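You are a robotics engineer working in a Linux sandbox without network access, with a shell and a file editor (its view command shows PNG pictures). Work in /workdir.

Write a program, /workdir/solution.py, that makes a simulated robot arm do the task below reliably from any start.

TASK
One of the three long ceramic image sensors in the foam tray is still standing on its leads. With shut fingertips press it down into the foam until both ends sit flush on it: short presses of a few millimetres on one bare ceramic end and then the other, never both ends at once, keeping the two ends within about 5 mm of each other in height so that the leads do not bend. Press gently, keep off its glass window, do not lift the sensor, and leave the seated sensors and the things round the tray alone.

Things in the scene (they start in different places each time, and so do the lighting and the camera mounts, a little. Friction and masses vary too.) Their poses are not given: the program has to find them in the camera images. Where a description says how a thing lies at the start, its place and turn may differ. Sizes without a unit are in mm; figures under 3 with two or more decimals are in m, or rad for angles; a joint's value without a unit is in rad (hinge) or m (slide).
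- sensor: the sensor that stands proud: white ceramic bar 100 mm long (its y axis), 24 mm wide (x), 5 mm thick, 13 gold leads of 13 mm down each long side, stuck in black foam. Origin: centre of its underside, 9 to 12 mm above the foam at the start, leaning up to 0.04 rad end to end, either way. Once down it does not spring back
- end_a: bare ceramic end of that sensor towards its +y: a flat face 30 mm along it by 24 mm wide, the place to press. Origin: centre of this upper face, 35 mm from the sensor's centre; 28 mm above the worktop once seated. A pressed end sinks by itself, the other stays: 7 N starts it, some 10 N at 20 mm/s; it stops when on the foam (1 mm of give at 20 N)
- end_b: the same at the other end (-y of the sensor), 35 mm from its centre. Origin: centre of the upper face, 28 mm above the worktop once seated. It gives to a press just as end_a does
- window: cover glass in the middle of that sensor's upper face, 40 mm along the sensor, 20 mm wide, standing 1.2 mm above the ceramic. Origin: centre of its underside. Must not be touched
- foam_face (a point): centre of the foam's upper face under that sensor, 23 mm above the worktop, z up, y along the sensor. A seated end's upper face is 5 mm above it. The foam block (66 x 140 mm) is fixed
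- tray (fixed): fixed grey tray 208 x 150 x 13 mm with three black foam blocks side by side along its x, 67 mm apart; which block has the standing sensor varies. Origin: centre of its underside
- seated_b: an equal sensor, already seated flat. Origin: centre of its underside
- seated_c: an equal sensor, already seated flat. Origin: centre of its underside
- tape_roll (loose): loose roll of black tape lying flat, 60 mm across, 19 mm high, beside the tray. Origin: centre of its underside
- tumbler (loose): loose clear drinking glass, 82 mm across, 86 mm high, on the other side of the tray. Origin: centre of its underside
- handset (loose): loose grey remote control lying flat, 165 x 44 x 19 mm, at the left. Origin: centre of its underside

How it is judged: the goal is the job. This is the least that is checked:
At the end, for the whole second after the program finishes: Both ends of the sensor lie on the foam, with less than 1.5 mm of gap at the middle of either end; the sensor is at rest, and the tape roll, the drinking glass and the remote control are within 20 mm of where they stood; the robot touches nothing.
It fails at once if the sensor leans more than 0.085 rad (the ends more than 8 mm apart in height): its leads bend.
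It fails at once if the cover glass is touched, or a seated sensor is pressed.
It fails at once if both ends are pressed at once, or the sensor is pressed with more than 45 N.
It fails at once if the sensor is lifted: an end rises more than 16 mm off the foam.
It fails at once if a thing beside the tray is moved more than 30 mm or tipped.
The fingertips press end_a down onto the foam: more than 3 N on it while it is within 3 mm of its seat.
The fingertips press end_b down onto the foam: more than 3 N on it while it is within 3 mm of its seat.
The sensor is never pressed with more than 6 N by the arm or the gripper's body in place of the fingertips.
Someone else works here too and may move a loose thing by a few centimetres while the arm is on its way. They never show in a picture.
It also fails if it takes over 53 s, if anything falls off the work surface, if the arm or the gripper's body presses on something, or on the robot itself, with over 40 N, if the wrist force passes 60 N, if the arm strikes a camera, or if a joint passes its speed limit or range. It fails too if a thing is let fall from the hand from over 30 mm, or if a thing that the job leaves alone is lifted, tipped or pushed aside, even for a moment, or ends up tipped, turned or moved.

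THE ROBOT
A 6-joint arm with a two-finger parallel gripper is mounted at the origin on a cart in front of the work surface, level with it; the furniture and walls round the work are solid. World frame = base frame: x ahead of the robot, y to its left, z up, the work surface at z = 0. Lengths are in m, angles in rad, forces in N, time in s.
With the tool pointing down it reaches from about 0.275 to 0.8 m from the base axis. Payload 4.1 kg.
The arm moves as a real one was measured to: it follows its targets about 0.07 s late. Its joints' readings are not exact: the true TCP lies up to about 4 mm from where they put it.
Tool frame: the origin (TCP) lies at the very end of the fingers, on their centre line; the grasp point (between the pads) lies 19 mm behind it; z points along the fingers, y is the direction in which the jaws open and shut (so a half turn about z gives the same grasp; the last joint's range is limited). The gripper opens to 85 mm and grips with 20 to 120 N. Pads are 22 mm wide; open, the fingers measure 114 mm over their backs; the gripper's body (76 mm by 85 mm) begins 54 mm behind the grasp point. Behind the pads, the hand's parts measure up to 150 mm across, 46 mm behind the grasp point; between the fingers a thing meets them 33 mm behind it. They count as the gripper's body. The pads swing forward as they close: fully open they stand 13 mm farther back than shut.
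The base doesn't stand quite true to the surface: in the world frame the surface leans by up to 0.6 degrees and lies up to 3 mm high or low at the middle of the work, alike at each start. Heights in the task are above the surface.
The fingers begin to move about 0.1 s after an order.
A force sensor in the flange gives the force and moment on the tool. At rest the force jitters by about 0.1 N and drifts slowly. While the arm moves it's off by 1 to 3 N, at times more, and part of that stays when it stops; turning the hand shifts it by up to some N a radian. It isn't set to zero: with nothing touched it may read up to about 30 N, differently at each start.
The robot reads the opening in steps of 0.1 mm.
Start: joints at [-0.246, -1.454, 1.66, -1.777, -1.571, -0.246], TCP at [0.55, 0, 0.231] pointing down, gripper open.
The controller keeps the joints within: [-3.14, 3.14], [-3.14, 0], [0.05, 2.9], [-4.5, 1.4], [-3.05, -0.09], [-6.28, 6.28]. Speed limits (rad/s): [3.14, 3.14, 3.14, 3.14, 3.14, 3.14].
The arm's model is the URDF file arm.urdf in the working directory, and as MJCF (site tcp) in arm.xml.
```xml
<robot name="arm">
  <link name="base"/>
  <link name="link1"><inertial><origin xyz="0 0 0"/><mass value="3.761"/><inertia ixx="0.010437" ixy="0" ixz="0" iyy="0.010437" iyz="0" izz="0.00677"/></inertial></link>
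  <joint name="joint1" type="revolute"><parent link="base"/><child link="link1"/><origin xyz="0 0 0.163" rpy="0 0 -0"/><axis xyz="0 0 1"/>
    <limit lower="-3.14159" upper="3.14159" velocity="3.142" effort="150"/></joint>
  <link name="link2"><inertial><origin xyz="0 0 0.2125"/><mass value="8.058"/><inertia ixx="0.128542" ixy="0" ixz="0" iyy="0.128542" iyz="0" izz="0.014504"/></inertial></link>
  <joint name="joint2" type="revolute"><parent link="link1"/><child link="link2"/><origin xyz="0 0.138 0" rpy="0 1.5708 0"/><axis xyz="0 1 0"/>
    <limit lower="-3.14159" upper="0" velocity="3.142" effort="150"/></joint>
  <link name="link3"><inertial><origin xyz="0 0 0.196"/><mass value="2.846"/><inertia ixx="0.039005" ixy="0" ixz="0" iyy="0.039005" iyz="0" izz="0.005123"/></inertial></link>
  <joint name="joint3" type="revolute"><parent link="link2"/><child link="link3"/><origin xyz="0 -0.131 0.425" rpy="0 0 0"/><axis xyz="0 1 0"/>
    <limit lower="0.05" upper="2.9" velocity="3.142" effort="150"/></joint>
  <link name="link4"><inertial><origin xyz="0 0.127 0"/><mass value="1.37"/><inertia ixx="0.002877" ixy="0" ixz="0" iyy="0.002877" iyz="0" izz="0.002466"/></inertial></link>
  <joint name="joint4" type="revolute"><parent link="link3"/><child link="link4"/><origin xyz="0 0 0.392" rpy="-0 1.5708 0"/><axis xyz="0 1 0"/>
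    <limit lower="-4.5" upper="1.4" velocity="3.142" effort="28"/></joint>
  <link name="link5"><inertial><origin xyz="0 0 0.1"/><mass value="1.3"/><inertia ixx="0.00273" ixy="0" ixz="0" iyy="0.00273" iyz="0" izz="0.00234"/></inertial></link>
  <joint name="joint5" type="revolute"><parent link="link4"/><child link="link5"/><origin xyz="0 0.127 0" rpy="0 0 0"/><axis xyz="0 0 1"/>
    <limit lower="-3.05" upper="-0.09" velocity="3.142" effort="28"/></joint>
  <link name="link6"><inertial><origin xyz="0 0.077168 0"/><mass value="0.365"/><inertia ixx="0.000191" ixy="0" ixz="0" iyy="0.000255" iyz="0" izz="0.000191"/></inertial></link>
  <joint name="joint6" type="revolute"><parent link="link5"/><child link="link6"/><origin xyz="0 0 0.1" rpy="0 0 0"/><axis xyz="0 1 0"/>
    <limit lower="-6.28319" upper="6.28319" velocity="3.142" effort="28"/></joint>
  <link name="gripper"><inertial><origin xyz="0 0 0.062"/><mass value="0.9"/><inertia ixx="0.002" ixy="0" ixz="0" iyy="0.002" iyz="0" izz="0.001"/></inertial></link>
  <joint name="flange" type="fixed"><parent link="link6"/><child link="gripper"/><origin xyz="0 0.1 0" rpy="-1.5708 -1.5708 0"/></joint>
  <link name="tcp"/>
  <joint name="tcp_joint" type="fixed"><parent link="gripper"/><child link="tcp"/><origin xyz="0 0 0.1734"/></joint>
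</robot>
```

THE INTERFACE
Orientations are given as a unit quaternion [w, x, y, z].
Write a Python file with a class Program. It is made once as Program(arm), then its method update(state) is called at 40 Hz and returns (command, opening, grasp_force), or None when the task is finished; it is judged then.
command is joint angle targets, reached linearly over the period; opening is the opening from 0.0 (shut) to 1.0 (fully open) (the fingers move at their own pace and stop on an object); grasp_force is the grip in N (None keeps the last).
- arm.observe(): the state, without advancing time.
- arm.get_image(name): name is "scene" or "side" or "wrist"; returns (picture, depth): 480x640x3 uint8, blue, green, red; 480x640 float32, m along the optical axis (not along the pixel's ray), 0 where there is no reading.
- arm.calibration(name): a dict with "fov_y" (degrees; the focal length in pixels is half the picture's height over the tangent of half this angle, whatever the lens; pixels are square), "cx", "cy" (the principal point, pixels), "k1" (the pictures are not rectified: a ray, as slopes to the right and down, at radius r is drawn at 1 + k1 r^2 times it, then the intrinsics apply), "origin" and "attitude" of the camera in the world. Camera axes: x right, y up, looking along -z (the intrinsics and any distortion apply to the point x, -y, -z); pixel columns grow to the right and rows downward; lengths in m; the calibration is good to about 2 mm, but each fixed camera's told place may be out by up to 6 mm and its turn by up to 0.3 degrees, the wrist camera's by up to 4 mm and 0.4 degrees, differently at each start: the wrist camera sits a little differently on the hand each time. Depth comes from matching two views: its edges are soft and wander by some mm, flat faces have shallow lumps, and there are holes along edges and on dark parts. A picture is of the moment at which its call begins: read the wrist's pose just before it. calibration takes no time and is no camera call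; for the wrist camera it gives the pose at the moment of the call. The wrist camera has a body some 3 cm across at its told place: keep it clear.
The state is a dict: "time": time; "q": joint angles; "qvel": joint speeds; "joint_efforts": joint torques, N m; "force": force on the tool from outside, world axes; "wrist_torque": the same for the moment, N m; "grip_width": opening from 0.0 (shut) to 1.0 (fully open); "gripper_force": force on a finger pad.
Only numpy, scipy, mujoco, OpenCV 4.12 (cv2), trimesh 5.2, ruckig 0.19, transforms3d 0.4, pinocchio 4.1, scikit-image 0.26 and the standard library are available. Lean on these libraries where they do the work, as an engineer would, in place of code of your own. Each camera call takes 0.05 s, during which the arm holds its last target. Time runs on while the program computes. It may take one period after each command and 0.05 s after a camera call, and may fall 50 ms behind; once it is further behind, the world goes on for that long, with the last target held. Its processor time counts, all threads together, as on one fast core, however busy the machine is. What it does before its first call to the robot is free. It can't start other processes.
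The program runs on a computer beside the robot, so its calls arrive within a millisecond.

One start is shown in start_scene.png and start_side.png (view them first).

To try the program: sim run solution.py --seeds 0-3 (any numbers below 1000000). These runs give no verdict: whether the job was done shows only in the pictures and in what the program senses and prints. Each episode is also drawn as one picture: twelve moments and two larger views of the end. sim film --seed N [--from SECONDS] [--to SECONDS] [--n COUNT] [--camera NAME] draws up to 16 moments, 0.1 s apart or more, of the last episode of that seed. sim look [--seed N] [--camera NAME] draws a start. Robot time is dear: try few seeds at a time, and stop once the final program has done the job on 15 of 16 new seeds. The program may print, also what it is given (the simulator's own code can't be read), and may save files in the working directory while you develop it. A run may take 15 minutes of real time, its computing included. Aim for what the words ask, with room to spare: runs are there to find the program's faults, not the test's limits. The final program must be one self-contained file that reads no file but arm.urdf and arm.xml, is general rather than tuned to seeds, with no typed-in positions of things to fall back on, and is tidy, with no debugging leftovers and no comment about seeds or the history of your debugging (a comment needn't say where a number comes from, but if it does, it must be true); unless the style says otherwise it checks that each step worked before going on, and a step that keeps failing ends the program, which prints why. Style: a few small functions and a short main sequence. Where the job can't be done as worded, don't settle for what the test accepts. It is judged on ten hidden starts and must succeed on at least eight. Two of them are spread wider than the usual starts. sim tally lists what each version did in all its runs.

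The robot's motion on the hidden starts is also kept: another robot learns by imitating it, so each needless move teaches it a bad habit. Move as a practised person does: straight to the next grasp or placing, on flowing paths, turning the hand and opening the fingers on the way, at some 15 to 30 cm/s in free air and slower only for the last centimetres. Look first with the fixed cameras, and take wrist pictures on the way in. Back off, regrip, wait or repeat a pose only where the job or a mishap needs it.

```bash
cd /workdir; ls -la; cat arm.xml; sim --help; nproc
```

View /workdir/start_scene.png

View /workdir/start_side.png

```text
total 824
drwxr-xr-x  3 agent agent   4096 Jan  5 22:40 .
drwxr-xr-x 23 root  root    4096 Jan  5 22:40 ..
-rw-r--r--  1 agent agent   2853 Jan  1  1970 arm.urdf
-rw-r--r--  1 agent agent   1908 Jan  1  1970 arm.xml
drwxr-xr-x  2 agent agent   4096 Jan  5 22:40 pics
-rw-r--r--  1 agent agent 492487 Jan  1  1970 start_scene.png
-rw-r--r--  1 agent agent 324709 Jan  1  1970 start_side.png
<mujoco model="arm">
  <compiler angle="radian" eulerseq="XYZ"/>
  <worldbody>
    <body name="link1" pos="0 0 0.163" euler="0 0 -0">
      <joint name="joint1" axis="0 0 1" range="-3.14159 3.14159" armature="2.92"/>
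      <inertial pos="0 0 0" mass="3.761" fullinertia="0.010437 0.010437 0.00677 0 0 0"/>
      <body name="link2" pos="0 0.138 0" euler="0 1.5708 0">
        <joint name="joint2" axis="0 1 0" range="-3.14159 0" armature="2.92"/>
        <inertial pos="0 0 0.2125" mass="8.058" fullinertia="0.128542 0.128542 0.014504 0 0 0"/>
        <body name="link3" pos="0 -0.131 0.425" euler="0 0 0">
          <joint name="joint3" axis="0 1 0" range="0.05 2.9" armature="2.59"/>
          <inertial pos="0 0 0.196" mass="2.846" fullinertia="0.039005 0.039005 0.005123 0 0 0"/>
          <body name="link4" pos="0 0 0.392" euler="-0 1.5708 0">
            <joint name="joint4" axis="0 1 0" range="-4.5 1.4" armature="0.302"/>
            <inertial pos="0 0.127 0" mass="1.37" fullinertia="0.002877 0.002877 0.002466 0 0 0"/>
            <body name="link5" pos="0 0.127 0" euler="0 0 0">
              <joint name="joint5" axis="0 0 1" range="-3.05 -0.09" armature="0.297"/>
              <inertial pos="0 0 0.1" mass="1.3" fullinertia="0.00273 0.00273 0.00234 0 0 0"/>
              <body name="link6" pos="0 0 0.1" euler="0 0 0">
                <joint name="joint6" axis="0 1 0" range="-6.28319 6.28319" armature="0.292"/>
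                <inertial pos="0 0.077168 0" mass="0.365" fullinertia="0.000191 0.000255 0.000191 0 0 0"/>
                <body name="gripper" pos="0 0.1 0" euler="-1.5708 -1.5708 0">
                  <inertial pos="0 0 0.062" mass="0.9" diaginertia="0.002 0.002 0.001"/>
                  <site name="tcp" pos="0 0 0.1734"/>
                </body>
              </body>
            </body>
          </body>
        </body>
      </body>
    </body>
  </worldbody>
</mujoco>usage: sim [-h] {run,look,film,tally} ...

positional arguments:
  {run,look,film,tally}

options:
  -h, --help            show this help message and exit
4
```

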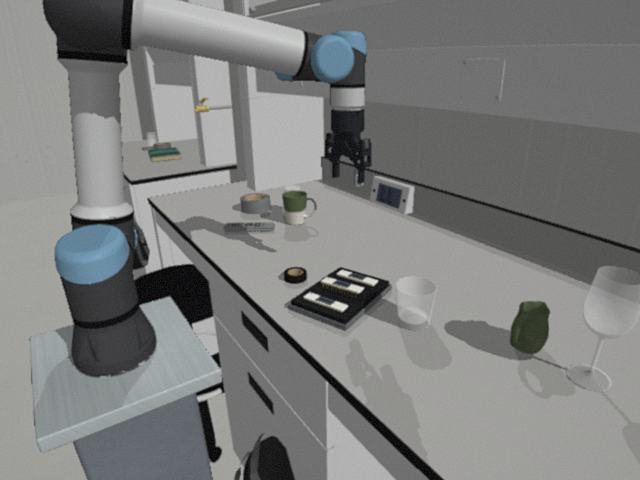

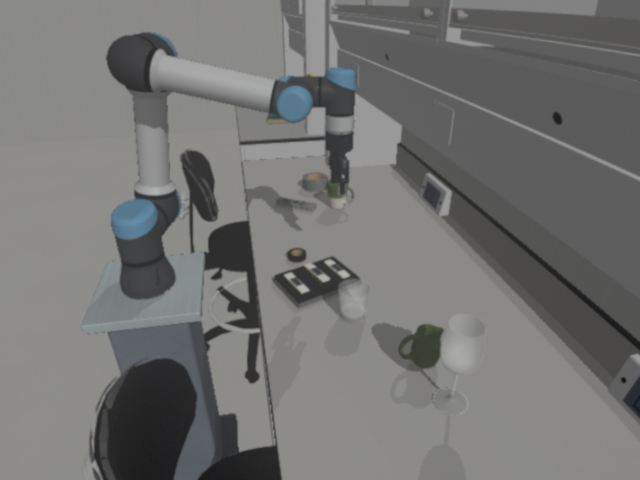

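```bash
cd /workdir; sim run --help; sim look --help; sim film --help; ls pics; mkdir -p dev
cat > dev/grab.py <<'E'
import numpy as np, pickle, time
class Program:
    def __init__(s, arm):
        s.arm=arm
    def update(s, st):
        d={'state':st}
        for n in ('scene','side','wrist'):
            c=s.arm.calibration(n); d[n]=(c,)+tuple(s.arm.get_image(n)); print(n,c)
        print(st)
        pickle.dump(d,open('/workdir/dev/start_%d.pkl'%(time.time()*1000),'wb'))
        return None
E
sim run dev/grab.py --seeds 0-5; ls dev pics
```

```text
usage: sim run [-h] [--seeds SEEDS] [--film] program

positional arguments:
  program

options:
  -h, --help     show this help message and exit
  --seeds SEEDS
  --film
usage: sim look [-h] [--seed SEED] [--camera CAMERA]

options:
  -h, --help       show this help message and exit
  --seed SEED
  --camera CAMERA
usage: sim film [-h] [--seed SEED] [--from START] [--to STOP] [--n N]
                [--camera CAMERA]

options:
  -h, --help       show this help message and exit
  --seed SEED
  --from START
  --to STOP
  --n N
  --camera CAMERA
seed 0: ran (1.45 s)
  peaks (forces smoothed over 0.04 s; joint_speed as a share of its limit): {'wrist_N': 0.02, 'joint_speed': 0.0}
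  printed:
    scene {'fov_y': 59.147837297839516, 'cx': 321.34944335215283, 'cy': 244.57362812215405, 'k1': -0.07441984193789605, 'origin': array([-0.01292996, -0.77642866,  0.48652261]), 'attitude': array([ 0.80214438,  0.52648874, -0.13811255, -0.2455584 ])}
    side {'fov_y': 57.82180137972464, 'cx': 322.9131117454929, 'cy': 242.23718207184814, 'k1': -0.06689951497039205, 'origin': array([ 0.29454908, -1.07535135,  0.68960303]), 'attitude': array([ 0.85656594,  0.50636957, -0.03822975, -0.09177763])}
    wrist {'fov_y': 48.99859757191927, 'cx': 327.61071723553454, 'cy': 247.0311734016842, 'k1': -0.04112602741102662, 'origin': array([ 0.61723217, -0.01555827,  0.37401607]), 'attitude': array([ 0.70130699, -0.09393957,  0.09334527, -0.70045023])}
    {'time': 0.0, 'q': array([-0.246108, -1.4535  ,  1.66002 , -1.777296, -1.5708  , -0.246132]), 'qvel': array([ 0.00118365, -0.00066764, -0.00256268, -0.00116982, -0.00189162,
           -0.00014522]), 'joint_efforts': array([-1.60784161e-01, -2.76707086e+01, -2.26930760e+01, -2.54513875e+00,
           -9.36648344e-03,  8.18864251e-03]), 'force': array([  7.9224216 ,  14.67177471, -24.53981031]), 'wrist_torque': array([ 0.27387544, -0.2070038 , -0.03433888]), 'gripper_force': 0.0, 'grip_width': 1.0004918032786885}
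seed 1: ran (1.45 s)
  peaks (forces smoothed over 0.04 s; joint_speed as a share of its limit): {'wrist_N': 0.02, 'joint_speed': 0.0}
  printed:
    scene {'fov_y': 59.147837297839516, 'cx': 321.34944335215283, 'cy': 244.57362812215405, 'k1': -0.07441984193789605, 'origin': array([ 0.00325766, -0.75805415,  0.48916257]), 'attitude': array([ 0.80459273,  0.52272406, -0.14912075, -0.23906714])}
    side {'fov_y': 57.82180137972464, 'cx': 322.9131117454929, 'cy': 242.23718207184814, 'k1': -0.06689951497039205, 'origin': array([ 0.31227551, -1.07044985,  0.71271497]), 'attitude': array([ 0.86592035,  0.49197869, -0.03719644, -0.0821909 ])}
    wrist {'fov_y': 48.99859757191927, 'cx': 327.61071723553454, 'cy': 247.0311734016842, 'k1': -0.04112602741102662, 'origin': array([ 0.61723209, -0.01555876,  0.37401407]), 'attitude': array([ 0.70130699, -0.09393957,  0.09334527, -0.70045023])}
    {'time': 0.0, 'q': array([-0.246096, -1.453488,  1.660008, -1.777308, -1.5708  , -0.246096]), 'qvel': array([-0.00053187,  0.00054168, -0.00219679, -0.0002406 ,  0.00288212,
            0.00201936]), 'joint_efforts': array([-1.56357337e-01, -2.76974776e+01, -2.26829725e+01, -2.54210714e+00,
            1.31916274e-02,  1.90331511e-02]), 'force': array([  2.03150454, -14.38282366,  -6.33860083]), 'wrist_torque': array([-0.03387775,  0.09693798, -0.21589328]), 'gripper_force': 0.0, 'grip_width': 1.0004918032786885}
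seed 2: ran (1.45 s)
  peaks (forces smoothed over 0.04 s; joint_speed as a share of its limit): {'wrist_N': 0.02, 'joint_speed': 0.0}
  printed:
    scene {'fov_y': 59.147837297839516, 'cx': 321.34944335215283, 'cy': 244.57362812215405, 'k1': -0.07441984193789605, 'origin': array([-0.01754136, -0.77676211,  0.4951424 ]), 'attitude': array([ 0.80800068,  0.51929436, -0.14916515, -0.23498518])}
    side {'fov_y': 57.82180137972464, 'cx': 322.9131117454929, 'cy': 242.23718207184814, 'k1': -0.06689951497039205, 'origin': array([ 0.31732384, -1.07548329,  0.70775091]), 'attitude': array([ 0.85581157,  0.50874591, -0.03814897, -0.08549157])}
    wrist {'fov_y': 48.99859757191927, 'cx': 327.61071723553454, 'cy': 247.0311734016842, 'k1': -0.04112602741102662, 'origin': array([ 0.61723506, -0.0155555 ,  0.37400991]), 'attitude': array([ 0.70130699, -0.09393957,  0.09334527, -0.70045023])}
    {'time': 0.0, 'q': array([-0.246084, -1.453488,  1.660008, -1.777296, -1.570812, -0.246084]), 'qvel': array([-0.00084123, -0.00100719,  0.00149919,  0.00075772,  0.00168007,
           -0.00196934]), 'joint_efforts': array([-1.60710826e-01, -2.77154720e+01, -2.26938738e+01, -2.54554571e+00,
           -7.51415992e-03, -1.46817364e-02]), 'force': array([ -0.59730195,  -5.15533904, -21.16473299]), 'wrist_torque': array([ 3.64046730e-01, -3.67453128e-02,  5.11660005e-05]), 'gripper_force': 0.0, 'grip_width': 1.0004918032786885}
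seed 3: ran (1.45 s)
  peaks (forces smoothed over 0.04 s; joint_speed as a share of its limit): {'wrist_N': 0.02, 'joint_speed': 0.0}
  printed:
    scene {'fov_y': 59.147837297839516, 'cx': 321.34944335215283, 'cy': 244.57362812215405, 'k1': -0.07441984193789605, 'origin': array([-0.00796188, -0.76510254,  0.49939227]), 'attitude': array([ 0.81016022,  0.52223291, -0.15172822, -0.21884185])}
    side {'fov_y': 57.82180137972464, 'cx': 322.9131117454929, 'cy': 242.23718207184814, 'k1': -0.06689951497039205, 'origin': array([ 0.29425631, -1.07792742,  0.70458138]), 'attitude': array([ 0.86149464,  0.49959241, -0.0535006 , -0.07329463])}
    wrist {'fov_y': 48.99859757191927, 'cx': 327.61071723553454, 'cy': 247.0311734016842, 'k1': -0.04112602741102662, 'origin': array([ 0.61723308, -0.01555723,  0.37401507]), 'attitude': array([ 0.70130699, -0.09393957,  0.09334527, -0.70045023])}
    {'time': 0.0, 'q': array([-0.246096, -1.4535  ,  1.659996, -1.777296, -1.570776, -0.246096]), 'qvel': array([-0.00124977,  0.00134387,  0.00019312,  0.00125154, -0.00031318,
           -0.00138677]), 'joint_efforts': array([-1.77796566e-01, -2.77457044e+01, -2.26984728e+01, -2.52264334e+00,
            2.11893233e-03, -2.90439278e-03]), 'force': array([7.04549169, 0.24725087, 1.1962289 ]), 'wrist_torque': array([-0.00645165, -0.09862351,  0.02022732]), 'gripper_force': 0.0, 'grip_width': 1.0004918032786885}
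seed 4: ran (1.45 s)
  peaks (forces smoothed over 0.04 s; joint_speed as a share of its limit): {'wrist_N': 0.02, 'joint_speed': 0.0}
  printed:
    scene {'fov_y': 59.147837297839516, 'cx': 321.34944335215283, 'cy': 244.57362812215405, 'k1': -0.07441984193789605, 'origin': array([-0.00140235, -0.75433752,  0.51086156]), 'attitude': array([ 0.81336532,  0.50958206, -0.14734704, -0.23885524])}
    side {'fov_y': 57.82180137972464, 'cx': 322.9131117454929, 'cy': 242.23718207184814, 'k1': -0.06689951497039205, 'origin': array([ 0.30129636, -1.06918178,  0.71335034]), 'attitude': array([ 0.86120486,  0.49982504, -0.0514558 , -0.07650771])}
    wrist {'fov_y': 48.99859757191927, 'cx': 327.61071723553454, 'cy': 247.0311734016842, 'k1': -0.04112602741102662, 'origin': array([ 0.61723103, -0.01556016,  0.37401417]), 'attitude': array([ 0.70130699, -0.09393957,  0.09334527, -0.70045023])}
    {'time': 0.0, 'q': array([-0.246096, -1.453488,  1.660008, -1.777284, -1.570788, -0.246096]), 'qvel': array([-0.00032802,  0.00069182, -0.00078399, -0.00124469, -0.0009681 ,
            0.00044489]), 'joint_efforts': array([-1.64270933e-01, -2.77313110e+01, -2.26985642e+01, -2.53745034e+00,
           -2.57705511e-02, -1.11478603e-02]), 'force': array([-17.84717073,  -1.74339197,  -5.25440246]), 'wrist_torque': array([-0.01638141,  0.49029431, -0.09172173]), 'gripper_force': 0.0, 'grip_width': 1.0004918032786885}
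seed 5: ran (1.45 s)
  peaks (forces smoothed over 0.04 s; joint_speed as a share of its limit): {'wrist_N': 0.02, 'joint_speed': 0.0}
  printed:
    scene {'fov_y': 59.147837297839516, 'cx': 321.34944335215283, 'cy': 244.57362812215405, 'k1': -0.07441984193789605, 'origin': array([-0.00601912, -0.74877394,  0.48785421]), 'attitude': array([ 0.79686183,  0.53052001, -0.15122974, -0.24635199])}
    side {'fov_y': 57.82180137972464, 'cx': 322.9131117454929, 'cy': 242.23718207184814, 'k1': -0.06689951497039205, 'origin': array([ 0.32314313, -1.0805887 ,  0.69848773]), 'attitude': array([ 0.85746306,  0.50775341, -0.03140168, -0.07718489])}
    wrist {'fov_y': 48.99859757191927, 'cx': 327.61071723553454, 'cy': 247.0311734016842, 'k1': -0.04112602741102662, 'origin': array([ 0.61723521, -0.01555503,  0.37401134]), 'attitude': array([ 0.70130699, -0.09393957,  0.09334527, -0.70045023])}
    {'time': 0.0, 'q': array([-0.246096, -1.453512,  1.660008, -1.77732 , -1.570788, -0.24612 ]), 'qvel': array([ 0.00061721,  0.00272252, -0.00128781, -0.00235152,  0.00094147,
           -0.00018422]), 'joint_efforts': array([-1.62251706e-01, -2.77687253e+01, -2.27190111e+01, -2.52804141e+00,
           -3.12495323e-02,  9.52700998e-03]), 'force': array([  3.12645634, -17.17291854,  -3.44132932]), 'wrist_torque': array([-1.17994751, -0.27614102,  0.29558549]), 'gripper_force': 0.0, 'grip_width': 1.0004918032786885}
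6 run
dev:
grab.py
start_1799214895314.pkl
start_1799214895346.pkl
start_1799214895470.pkl
start_1799214895526.pkl
start_1799214900266.pkl
start_1799214900480.pkl

pics:
```

```bash
cd /workdir; ls pics; cat > dev/v.py <<'E'
import pickle,glob,numpy as np,cv2
from scipy.spatial.transform import Rotation as Ro
def cloud(c,d):
    f=240/np.tan(np.radians(c['fov_y'])/2); v,u=np.mgrid[:480,:640]
    p=np.stack([(u-c['cx'])/f,(v-c['cy'])/f],-1); s=p.copy()
    for _ in range(5): s=p/(1+c['k1']*(s**2).sum(-1,keepdims=True))
    R=Ro.from_quat(c['attitude'],scalar_first=True).as_matrix()
    return np.stack([s[...,0]*d,-s[...,1]*d,-d],-1)@R.T+c['origin']
def proj(c,P):
    f=240/np.tan(np.radians(c['fov_y'])/2)
    R=Ro.from_quat(c['attitude'],scalar_first=True).as_matrix()
    q=(P-c['origin'])@R; s=np.stack([q[...,0],-q[...,1]],-1)/-q[...,2:]
    return (s*(1+c['k1']*(s**2).sum(-1,keepdims=True))*f+[c['cx'],c['cy']]).astype(np.float32)
if __name__=='__main__':
  rows=[]
  for fn in sorted(glob.glob('dev/start_*.pkl')):
    D=pickle.load(open(fn,'rb')); row=[]
    X,Y=np.meshgrid(np.arange(.2,.8,.002),np.arange(.2,-.4,-.002))
    for n in ('scene','side'):
        c,im,d=D[n]; uv=proj(c,np.stack([X,Y,X*0+.028],-1))
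        row.append(cv2.remap(im,uv,None,cv2.INTER_LINEAR))
        z=cloud(c,d)[...,2]; zc=cv2.applyColorMap(np.clip((z+.01)/.06*255,0,255).astype(np.uint8),cv2.COLORMAP_TURBO); zc[d==0]=0
        row.append(cv2.remap(zc,uv,None,cv2.INTER_NEAREST))
    row.append(cv2.resize(D['wrist'][1],(400,300))[:row[0].shape[0]] if row[0].shape[0]==300 else cv2.resize(D['wrist'][1],(400,row[0].shape[0])))
    rows.append(np.hstack(row))
  cv2.imwrite('dev/o.png',np.vstack(rows))
E
python3 dev/v.py
```

View /workdir/dev/o.png

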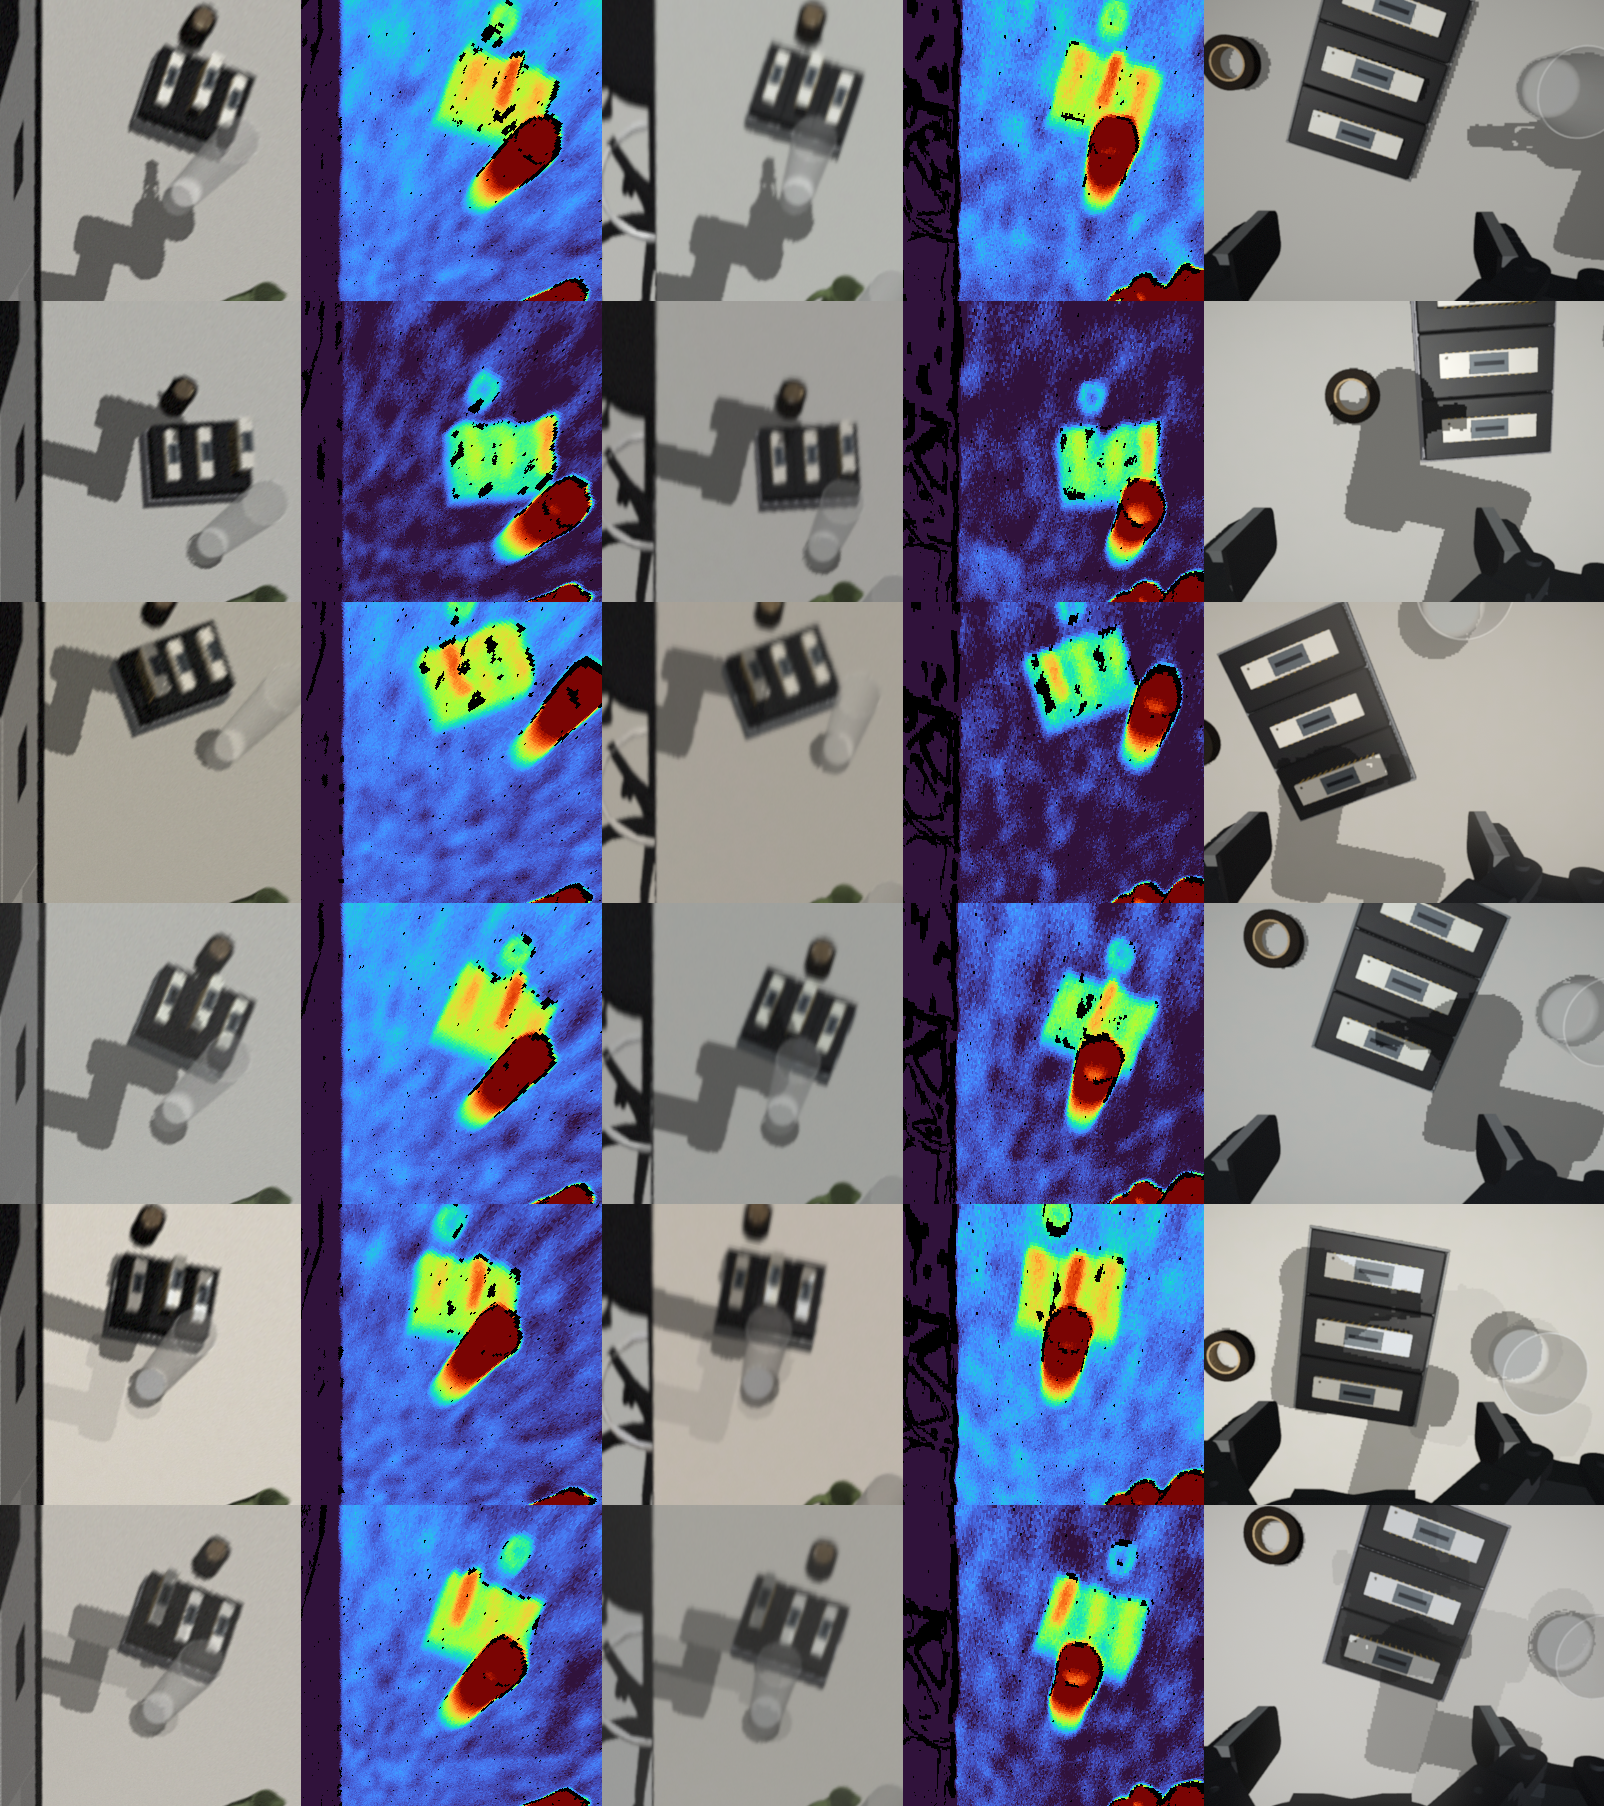

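```bash
cd /workdir; cat > dev/head.py <<'E'
"""Seat the standing image sensor in its foam with short presses on alternate ends."""
import cv2
import mujoco
import numpy as np
from ruckig import InputParameter, OutputParameter, Result, Ruckig, Synchronization
from scipy.spatial.transform import Rotation

cv2.setNumThreads(1)

PERIOD = 0.025
UP = np.array([0.0, 0.0, 1.0])
SENSOR_SIZE = np.array([0.024, 0.100])
FOAM_SIZE = np.array([0.200, 0.140])
FOAM_HEIGHT = 0.023
BLOCK_PITCH = 0.067
THICKNESS = 0.005

class Failure(Exception):
    """A step did not work."""

def axes(yaw):
    """Columns: the level directions across and along a sensor turned by yaw."""
    return np.array([[np.cos(yaw), -np.sin(yaw)], [np.sin(yaw), np.cos(yaw)]])

def inside(xy, centre, yaw, size):
    return np.all(np.abs((xy - centre) @ axes(yaw)) <= np.asarray(size) / 2, axis=-1)

def grid(centre, reach, cell):
    steps = np.arange(-round(reach / cell), round(reach / cell) + 1) * cell
    return np.stack(np.meshgrid(steps, steps, indexing="ij"), axis=-1) + centre

class View:
    def __init__(self, arm, name):
        lens = arm.calibration(name)
        self.picture, self.depth = arm.get_image(name)
        self.focal = self.depth.shape[0] / 2 / np.tan(np.radians(lens["fov_y"]) / 2)
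        self.principal, self.k1 = np.array([lens["cx"], lens["cy"]]), lens["k1"]
        self.origin = np.array(lens["origin"])
        self.turn = Rotation.from_quat(lens["attitude"], scalar_first=True).as_matrix() * [1, -1, -1]

    def points(self, stride=2):
        rows, cols = np.array(np.nonzero(self.depth[::stride, ::stride])) * stride
        drawn = slopes = (np.c_[cols, rows] - self.principal) / self.focal
        for _ in range(3):
            slopes = drawn / (1 + self.k1 * (slopes[:, :1] ** 2 + slopes[:, 1:] ** 2))
        return (np.c_[slopes, np.ones(len(rows))] * self.depth[rows, cols, None]) @ self.turn.T + self.origin

    def pixels(self, points):
        local = (points - self.origin) @ self.turn
        slopes = local[..., :2] / local[..., 2:]
        drawn = slopes * (1 + self.k1 * (slopes[..., :1] ** 2 + slopes[..., 1:] ** 2))
        return (drawn * self.focal + self.principal).astype(np.float32)

def fit_rectangle(evidence, cells, size, rim, yaws):
    cell = cells[1, 0, 0] - cells[0, 0, 0]
    patch = grid(0, np.linalg.norm(size / 2 + rim), cell)
    fits = []
    for yaw in yaws:
        core = inside(patch, 0, yaw, size)
        border = inside(patch, 0, yaw, size + 2 * rim) & ~core
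        kernel = (core / core.sum() - border / border.sum()).astype(np.float32)
        score = cv2.filter2D(evidence.astype(np.float32), -1, kernel, borderType=cv2.BORDER_CONSTANT)
        best = np.unravel_index(score.argmax(), score.shape)
        fits.append((score[best], cells[best], yaw))
    return max(fits, key=lambda fit: fit[0])

def above_worktop(view):
    points = view.points()
    points = points[(points[:, 0] > 0.15) & (np.hypot(points[:, 0], points[:, 1]) < 0.9) & (np.abs(points[:, 2]) < 0.06)]
    design, plane = np.c_[points[:, :2], np.ones(len(points))], np.zeros(3)
    for band in (0.016, 0.008, 0.005):
        flat = np.abs(points[:, 2] - design @ plane) < band
        plane = np.linalg.lstsq(design[flat], points[flat, 2], rcond=None)[0]
    return points - np.outer(design @ plane, UP)

def find_tray(arm):
    points = np.vstack([above_worktop(View(arm, name)) for name in ("scene", "side")])
    points = points[(points[:, 2] > -0.01) & (points[:, 2] < 0.045)]
    cell = 0.005
    cells = grid([0.5, 0], 0.6, cell)
    edges = [np.append(line, line[-1] + cell) - cell / 2 for line in (cells[:, 0, 0], cells[0, :, 1])]
    def density(weights):
        return cv2.GaussianBlur(np.histogram2d(*points[:, :2].T, edges, weights=weights)[0], (0, 0), 1)
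    evidence = density(np.sign(points[:, 2] - 0.015)) / (density(None) + 0.02)
    score, centre, yaw = fit_rectangle(evidence, cells, FOAM_SIZE, 0.025, np.radians(np.arange(-90, 90, 3)))
    blocks = [centre + axes(yaw)[:, 0] * BLOCK_PITCH * k for k in (-1, 0, 1)]
    tops = [np.percentile(points[inside(points[:, :2], b, yaw, SENSOR_SIZE), 2], 70) for b in blocks]
    print(round(score,2), centre, np.degrees(yaw), np.round(tops,4))
    return np.append(blocks[np.argmax(tops)], max(tops)), yaw

class Kinematics:
    def __init__(self):
        self.model = mujoco.MjModel.from_xml_path("arm.xml")
        self.data = mujoco.MjData(self.model)

    def forward(self, q):
        self.data.qpos[:] = q
        mujoco.mj_kinematics(self.model, self.data)
        mujoco.mj_comPos(self.model, self.data)
        return self.data.site_xpos[0].copy(), self.data.site_xmat[0].reshape(3, 3).copy()

    def inverse(self, q, position, turn):
        jacobian = np.zeros((6, 6))
        for _ in range(3):
            at, turned = self.forward(q)
            mujoco.mj_jacSite(self.model, self.data, jacobian[:3], jacobian[3:], 0)
            q = q + np.linalg.solve(jacobian, np.r_[position - at, Rotation.from_matrix(turn @ turned.T).as_rotvec()])
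        return q
E
cat > dev/t1.py <<'E'
import sys,glob,pickle,time; sys.path.insert(0,'dev')
from head import *
class A:
    def __init__(s,D): s.D=D
    def calibration(s,n): return s.D[n][0]
    def get_image(s,n): return s.D[n][1:]
for fn in sorted(glob.glob('dev/start_*.pkl')):
    D=pickle.load(open(fn,'rb')); t=time.process_time(); print(find_tray(A(D)),time.process_time()-t)
print(Kinematics().forward(D['state']['q']))
E
python3 dev/t1.py
cat dev/head.py - > dev/grab2.py <<'E'
import pickle,time
class Program:
    def __init__(s,arm):
        s.k=Kinematics(); s.arm=arm; s.g=s.run()
    def update(s,st):
        s.st=st; return next(s.g,None)
    def run(s):
        c,yaw=find_tray(s.arm); q=s.st['q']; p,R0=s.k.forward(q); a=np.r_[p,0]; out=[]
        for h in (.11,.07,.04):
            b=np.r_[c+h*UP,yaw]
            n=50 if h>.1 else 20
            for i in range(n+10):
                u=min(1,(i+1)/n); x=a+(b-a)*u*u*(3-2*u)
                q=s.k.inverse(q,x[:3],Rotation.from_rotvec(UP*x[3]).as_matrix()@R0); yield q,0.,20
                if h>.1 and i%5==0: print(round(s.st['time'],2),round(s.st['grip_width'],2),end='; ')
            a=b
            out.append({'state':s.arm.observe(),'wrist':(s.arm.calibration('wrist'),)+tuple(s.arm.get_image('wrist')),'c':c,'yaw':yaw})
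        pickle.dump(out,open('/workdir/dev/w_%d.pkl'%(time.time()*1000),'wb'))
E
```

```text
1.44 [0.61 0.03] -18.0 [0.028  0.0372 0.03  ]
(array([0.61     , 0.03     , 0.0371717]), np.float64(-0.3141592653589793)) 0.3200339670000001
1.51 [ 0.625 -0.09 ] 3.0000000000000004 [0.0296 0.0295 0.0378]
(array([ 0.69190818, -0.08649349,  0.03782368]), np.float64(0.05235987755982989)) 0.29983139000000003
1.49 [0.565 0.085] 21.0 [0.0351 0.0272 0.0266]
(array([0.50245011, 0.06098935, 0.03506759]), np.float64(0.3665191429188092)) 0.3019827829999999
1.48 [ 0.6   -0.005] -21.0 [0.0277 0.0372 0.0276]
(array([ 0.6       , -0.005     ,  0.03720892]), np.float64(-0.3665191429188092)) 0.3065249670000001
1.41 [0.54 0.04] -9.0 [0.0286 0.0382 0.0281]
(array([0.54      , 0.04      , 0.03818569]), np.float64(-0.15707963267948966)) 0.2940451570000002
1.44 [ 0.585 -0.01 ] -18.0 [0.0381 0.0281 0.0291]
(array([0.52127921, 0.01070414, 0.03812556]), np.float64(-0.3141592653589793)) 0.29127502399999994
(array([5.49976977e-01, 1.70853154e-05, 2.31291931e-01]), array([[ 9.99999999e-01,  3.67285049e-06, -3.64493045e-05],
       [ 3.67336325e-06, -1.00000000e+00,  1.40678753e-05],
       [-3.64492528e-05, -1.40680092e-05, -9.99999999e-01]]))
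```

```bash
cd /workdir; sim run dev/grab2.py --seeds 0-5; cat > dev/v2.py <<'E'
import sys; sys.path.insert(0,'dev')
from v import *
rows=[]
for fn in sorted(glob.glob('dev/w_*.pkl')):
    row=[]
    for D in pickle.load(open(fn,'rb')):
        c,im,d=D['wrist']; z=cloud(c,d)[...,2]; zc=cv2.applyColorMap(np.clip((z-.015)/.035*255,0,255).astype(np.uint8),cv2.COLORMAP_TURBO); zc[d==0]=0
        row+=[im,zc]
    rows.append(np.hstack(row))
cv2.imwrite('dev/o.png',cv2.resize(np.vstack(rows),None,fx=.5,fy=.5,interpolation=cv2.INTER_AREA))
cv2.imwrite('dev/o2.png',np.vstack([rows[0][:,:1280],rows[2][:,:1280]]))
E
python3 dev/v2.py
```

View /workdir/dev/o.png

View /workdir/dev/o2.png

```text
seed 0: ran (4.67 s, 0.12 s of it while the program computed)
  peaks (forces smoothed over 0.04 s; joint_speed as a share of its limit): {'wrist_N': 0.87, 'joint_speed': 0.14}
  printed:
    1.48 [ 0.6   -0.005] -21.0 [0.0277 0.0372 0.0276]
    0.24 1.0; 0.37 0.94; 0.49 0.73; 0.62 0.51; 0.74 0.28; 0.87 0.05; 0.99 0.0; 1.12 0.0; 1.24 0.0; 1.37 0.0; 1.49 0.0; 1.62 0.0; 
seed 1: ran (4.68 s, 0.12 s of it while the program computed)
  peaks (forces smoothed over 0.04 s; joint_speed as a share of its limit): {'wrist_N': 0.84, 'joint_speed': 0.11}
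  printed:
    1.49 [0.565 0.085] 21.0 [0.0351 0.0272 0.0266]
    0.25 1.0; 0.38 0.94; 0.5 0.73; 0.62 0.51; 0.75 0.28; 0.88 0.05; 1.0 0.0; 1.12 0.0; 1.25 0.0; 1.38 0.0; 1.5 0.0; 1.62 0.0; 
seed 2: ran (4.67 s, 0.12 s of it while the program computed)
  peaks (forces smoothed over 0.04 s; joint_speed as a share of its limit): {'wrist_N': 0.87, 'joint_speed': 0.15}
  printed:
    1.44 [0.61 0.03] -18.0 [0.028  0.0372 0.03  ]
    0.24 1.0; 0.37 0.94; 0.49 0.73; 0.62 0.51; 0.74 0.28; 0.87 0.05; 0.99 0.0; 1.12 0.0; 1.24 0.0; 1.37 0.0; 1.49 0.0; 1.62 0.0; 
seed 3: ran (4.67 s, 0.12 s of it while the program computed)
  peaks (forces smoothed over 0.04 s; joint_speed as a share of its limit): {'wrist_N': 0.87, 'joint_speed': 0.15}
  printed:
    1.51 [ 0.625 -0.09 ] 3.0000000000000004 [0.0296 0.0295 0.0378]
    0.24 1.0; 0.37 0.94; 0.49 0.73; 0.62 0.51; 0.74 0.28; 0.87 0.05; 0.99 0.0; 1.12 0.0; 1.24 0.0; 1.37 0.0; 1.49 0.0; 1.62 0.0; 
seed 4: ran (4.67 s, 0.12 s of it while the program computed)
  peaks (forces smoothed over 0.04 s; joint_speed as a share of its limit): {'wrist_N': 0.85, 'joint_speed': 0.12}
  printed:
    1.44 [ 0.585 -0.01 ] -18.0 [0.0381 0.0281 0.0291]
    0.24 1.0; 0.37 0.94; 0.49 0.73; 0.62 0.51; 0.74 0.28; 0.87 0.05; 0.99 0.0; 1.12 0.0; 1.24 0.0; 1.37 0.0; 1.49 0.0; 1.62 0.0; 
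seed 5: ran (4.66 s, 0.11 s of it while the program computed)
  peaks (forces smoothed over 0.04 s; joint_speed as a share of its limit): {'wrist_N': 0.85, 'joint_speed': 0.1}
  printed:
    1.41 [0.54 0.04] -9.0 [0.0286 0.0382 0.0281]
    0.23 1.0; 0.36 0.94; 0.48 0.73; 0.61 0.51; 0.73 0.28; 0.86 0.05; 0.98 0.0; 1.11 0.0; 1.23 0.0; 1.36 0.0; 1.48 0.0; 1.61 0.0; 
seed 0 drawn, picture: /workdir/pics/film_12_0.png
seed 1 drawn, picture: /workdir/pics/film_12_1.png
seed 2 drawn, picture: /workdir/pics/film_12_2.png
seed 3 drawn, picture: /workdir/pics/film_12_3.png
seed 4 drawn, picture: /workdir/pics/film_12_4.png
seed 5 drawn, picture: /workdir/pics/film_12_5.png
6 run
```

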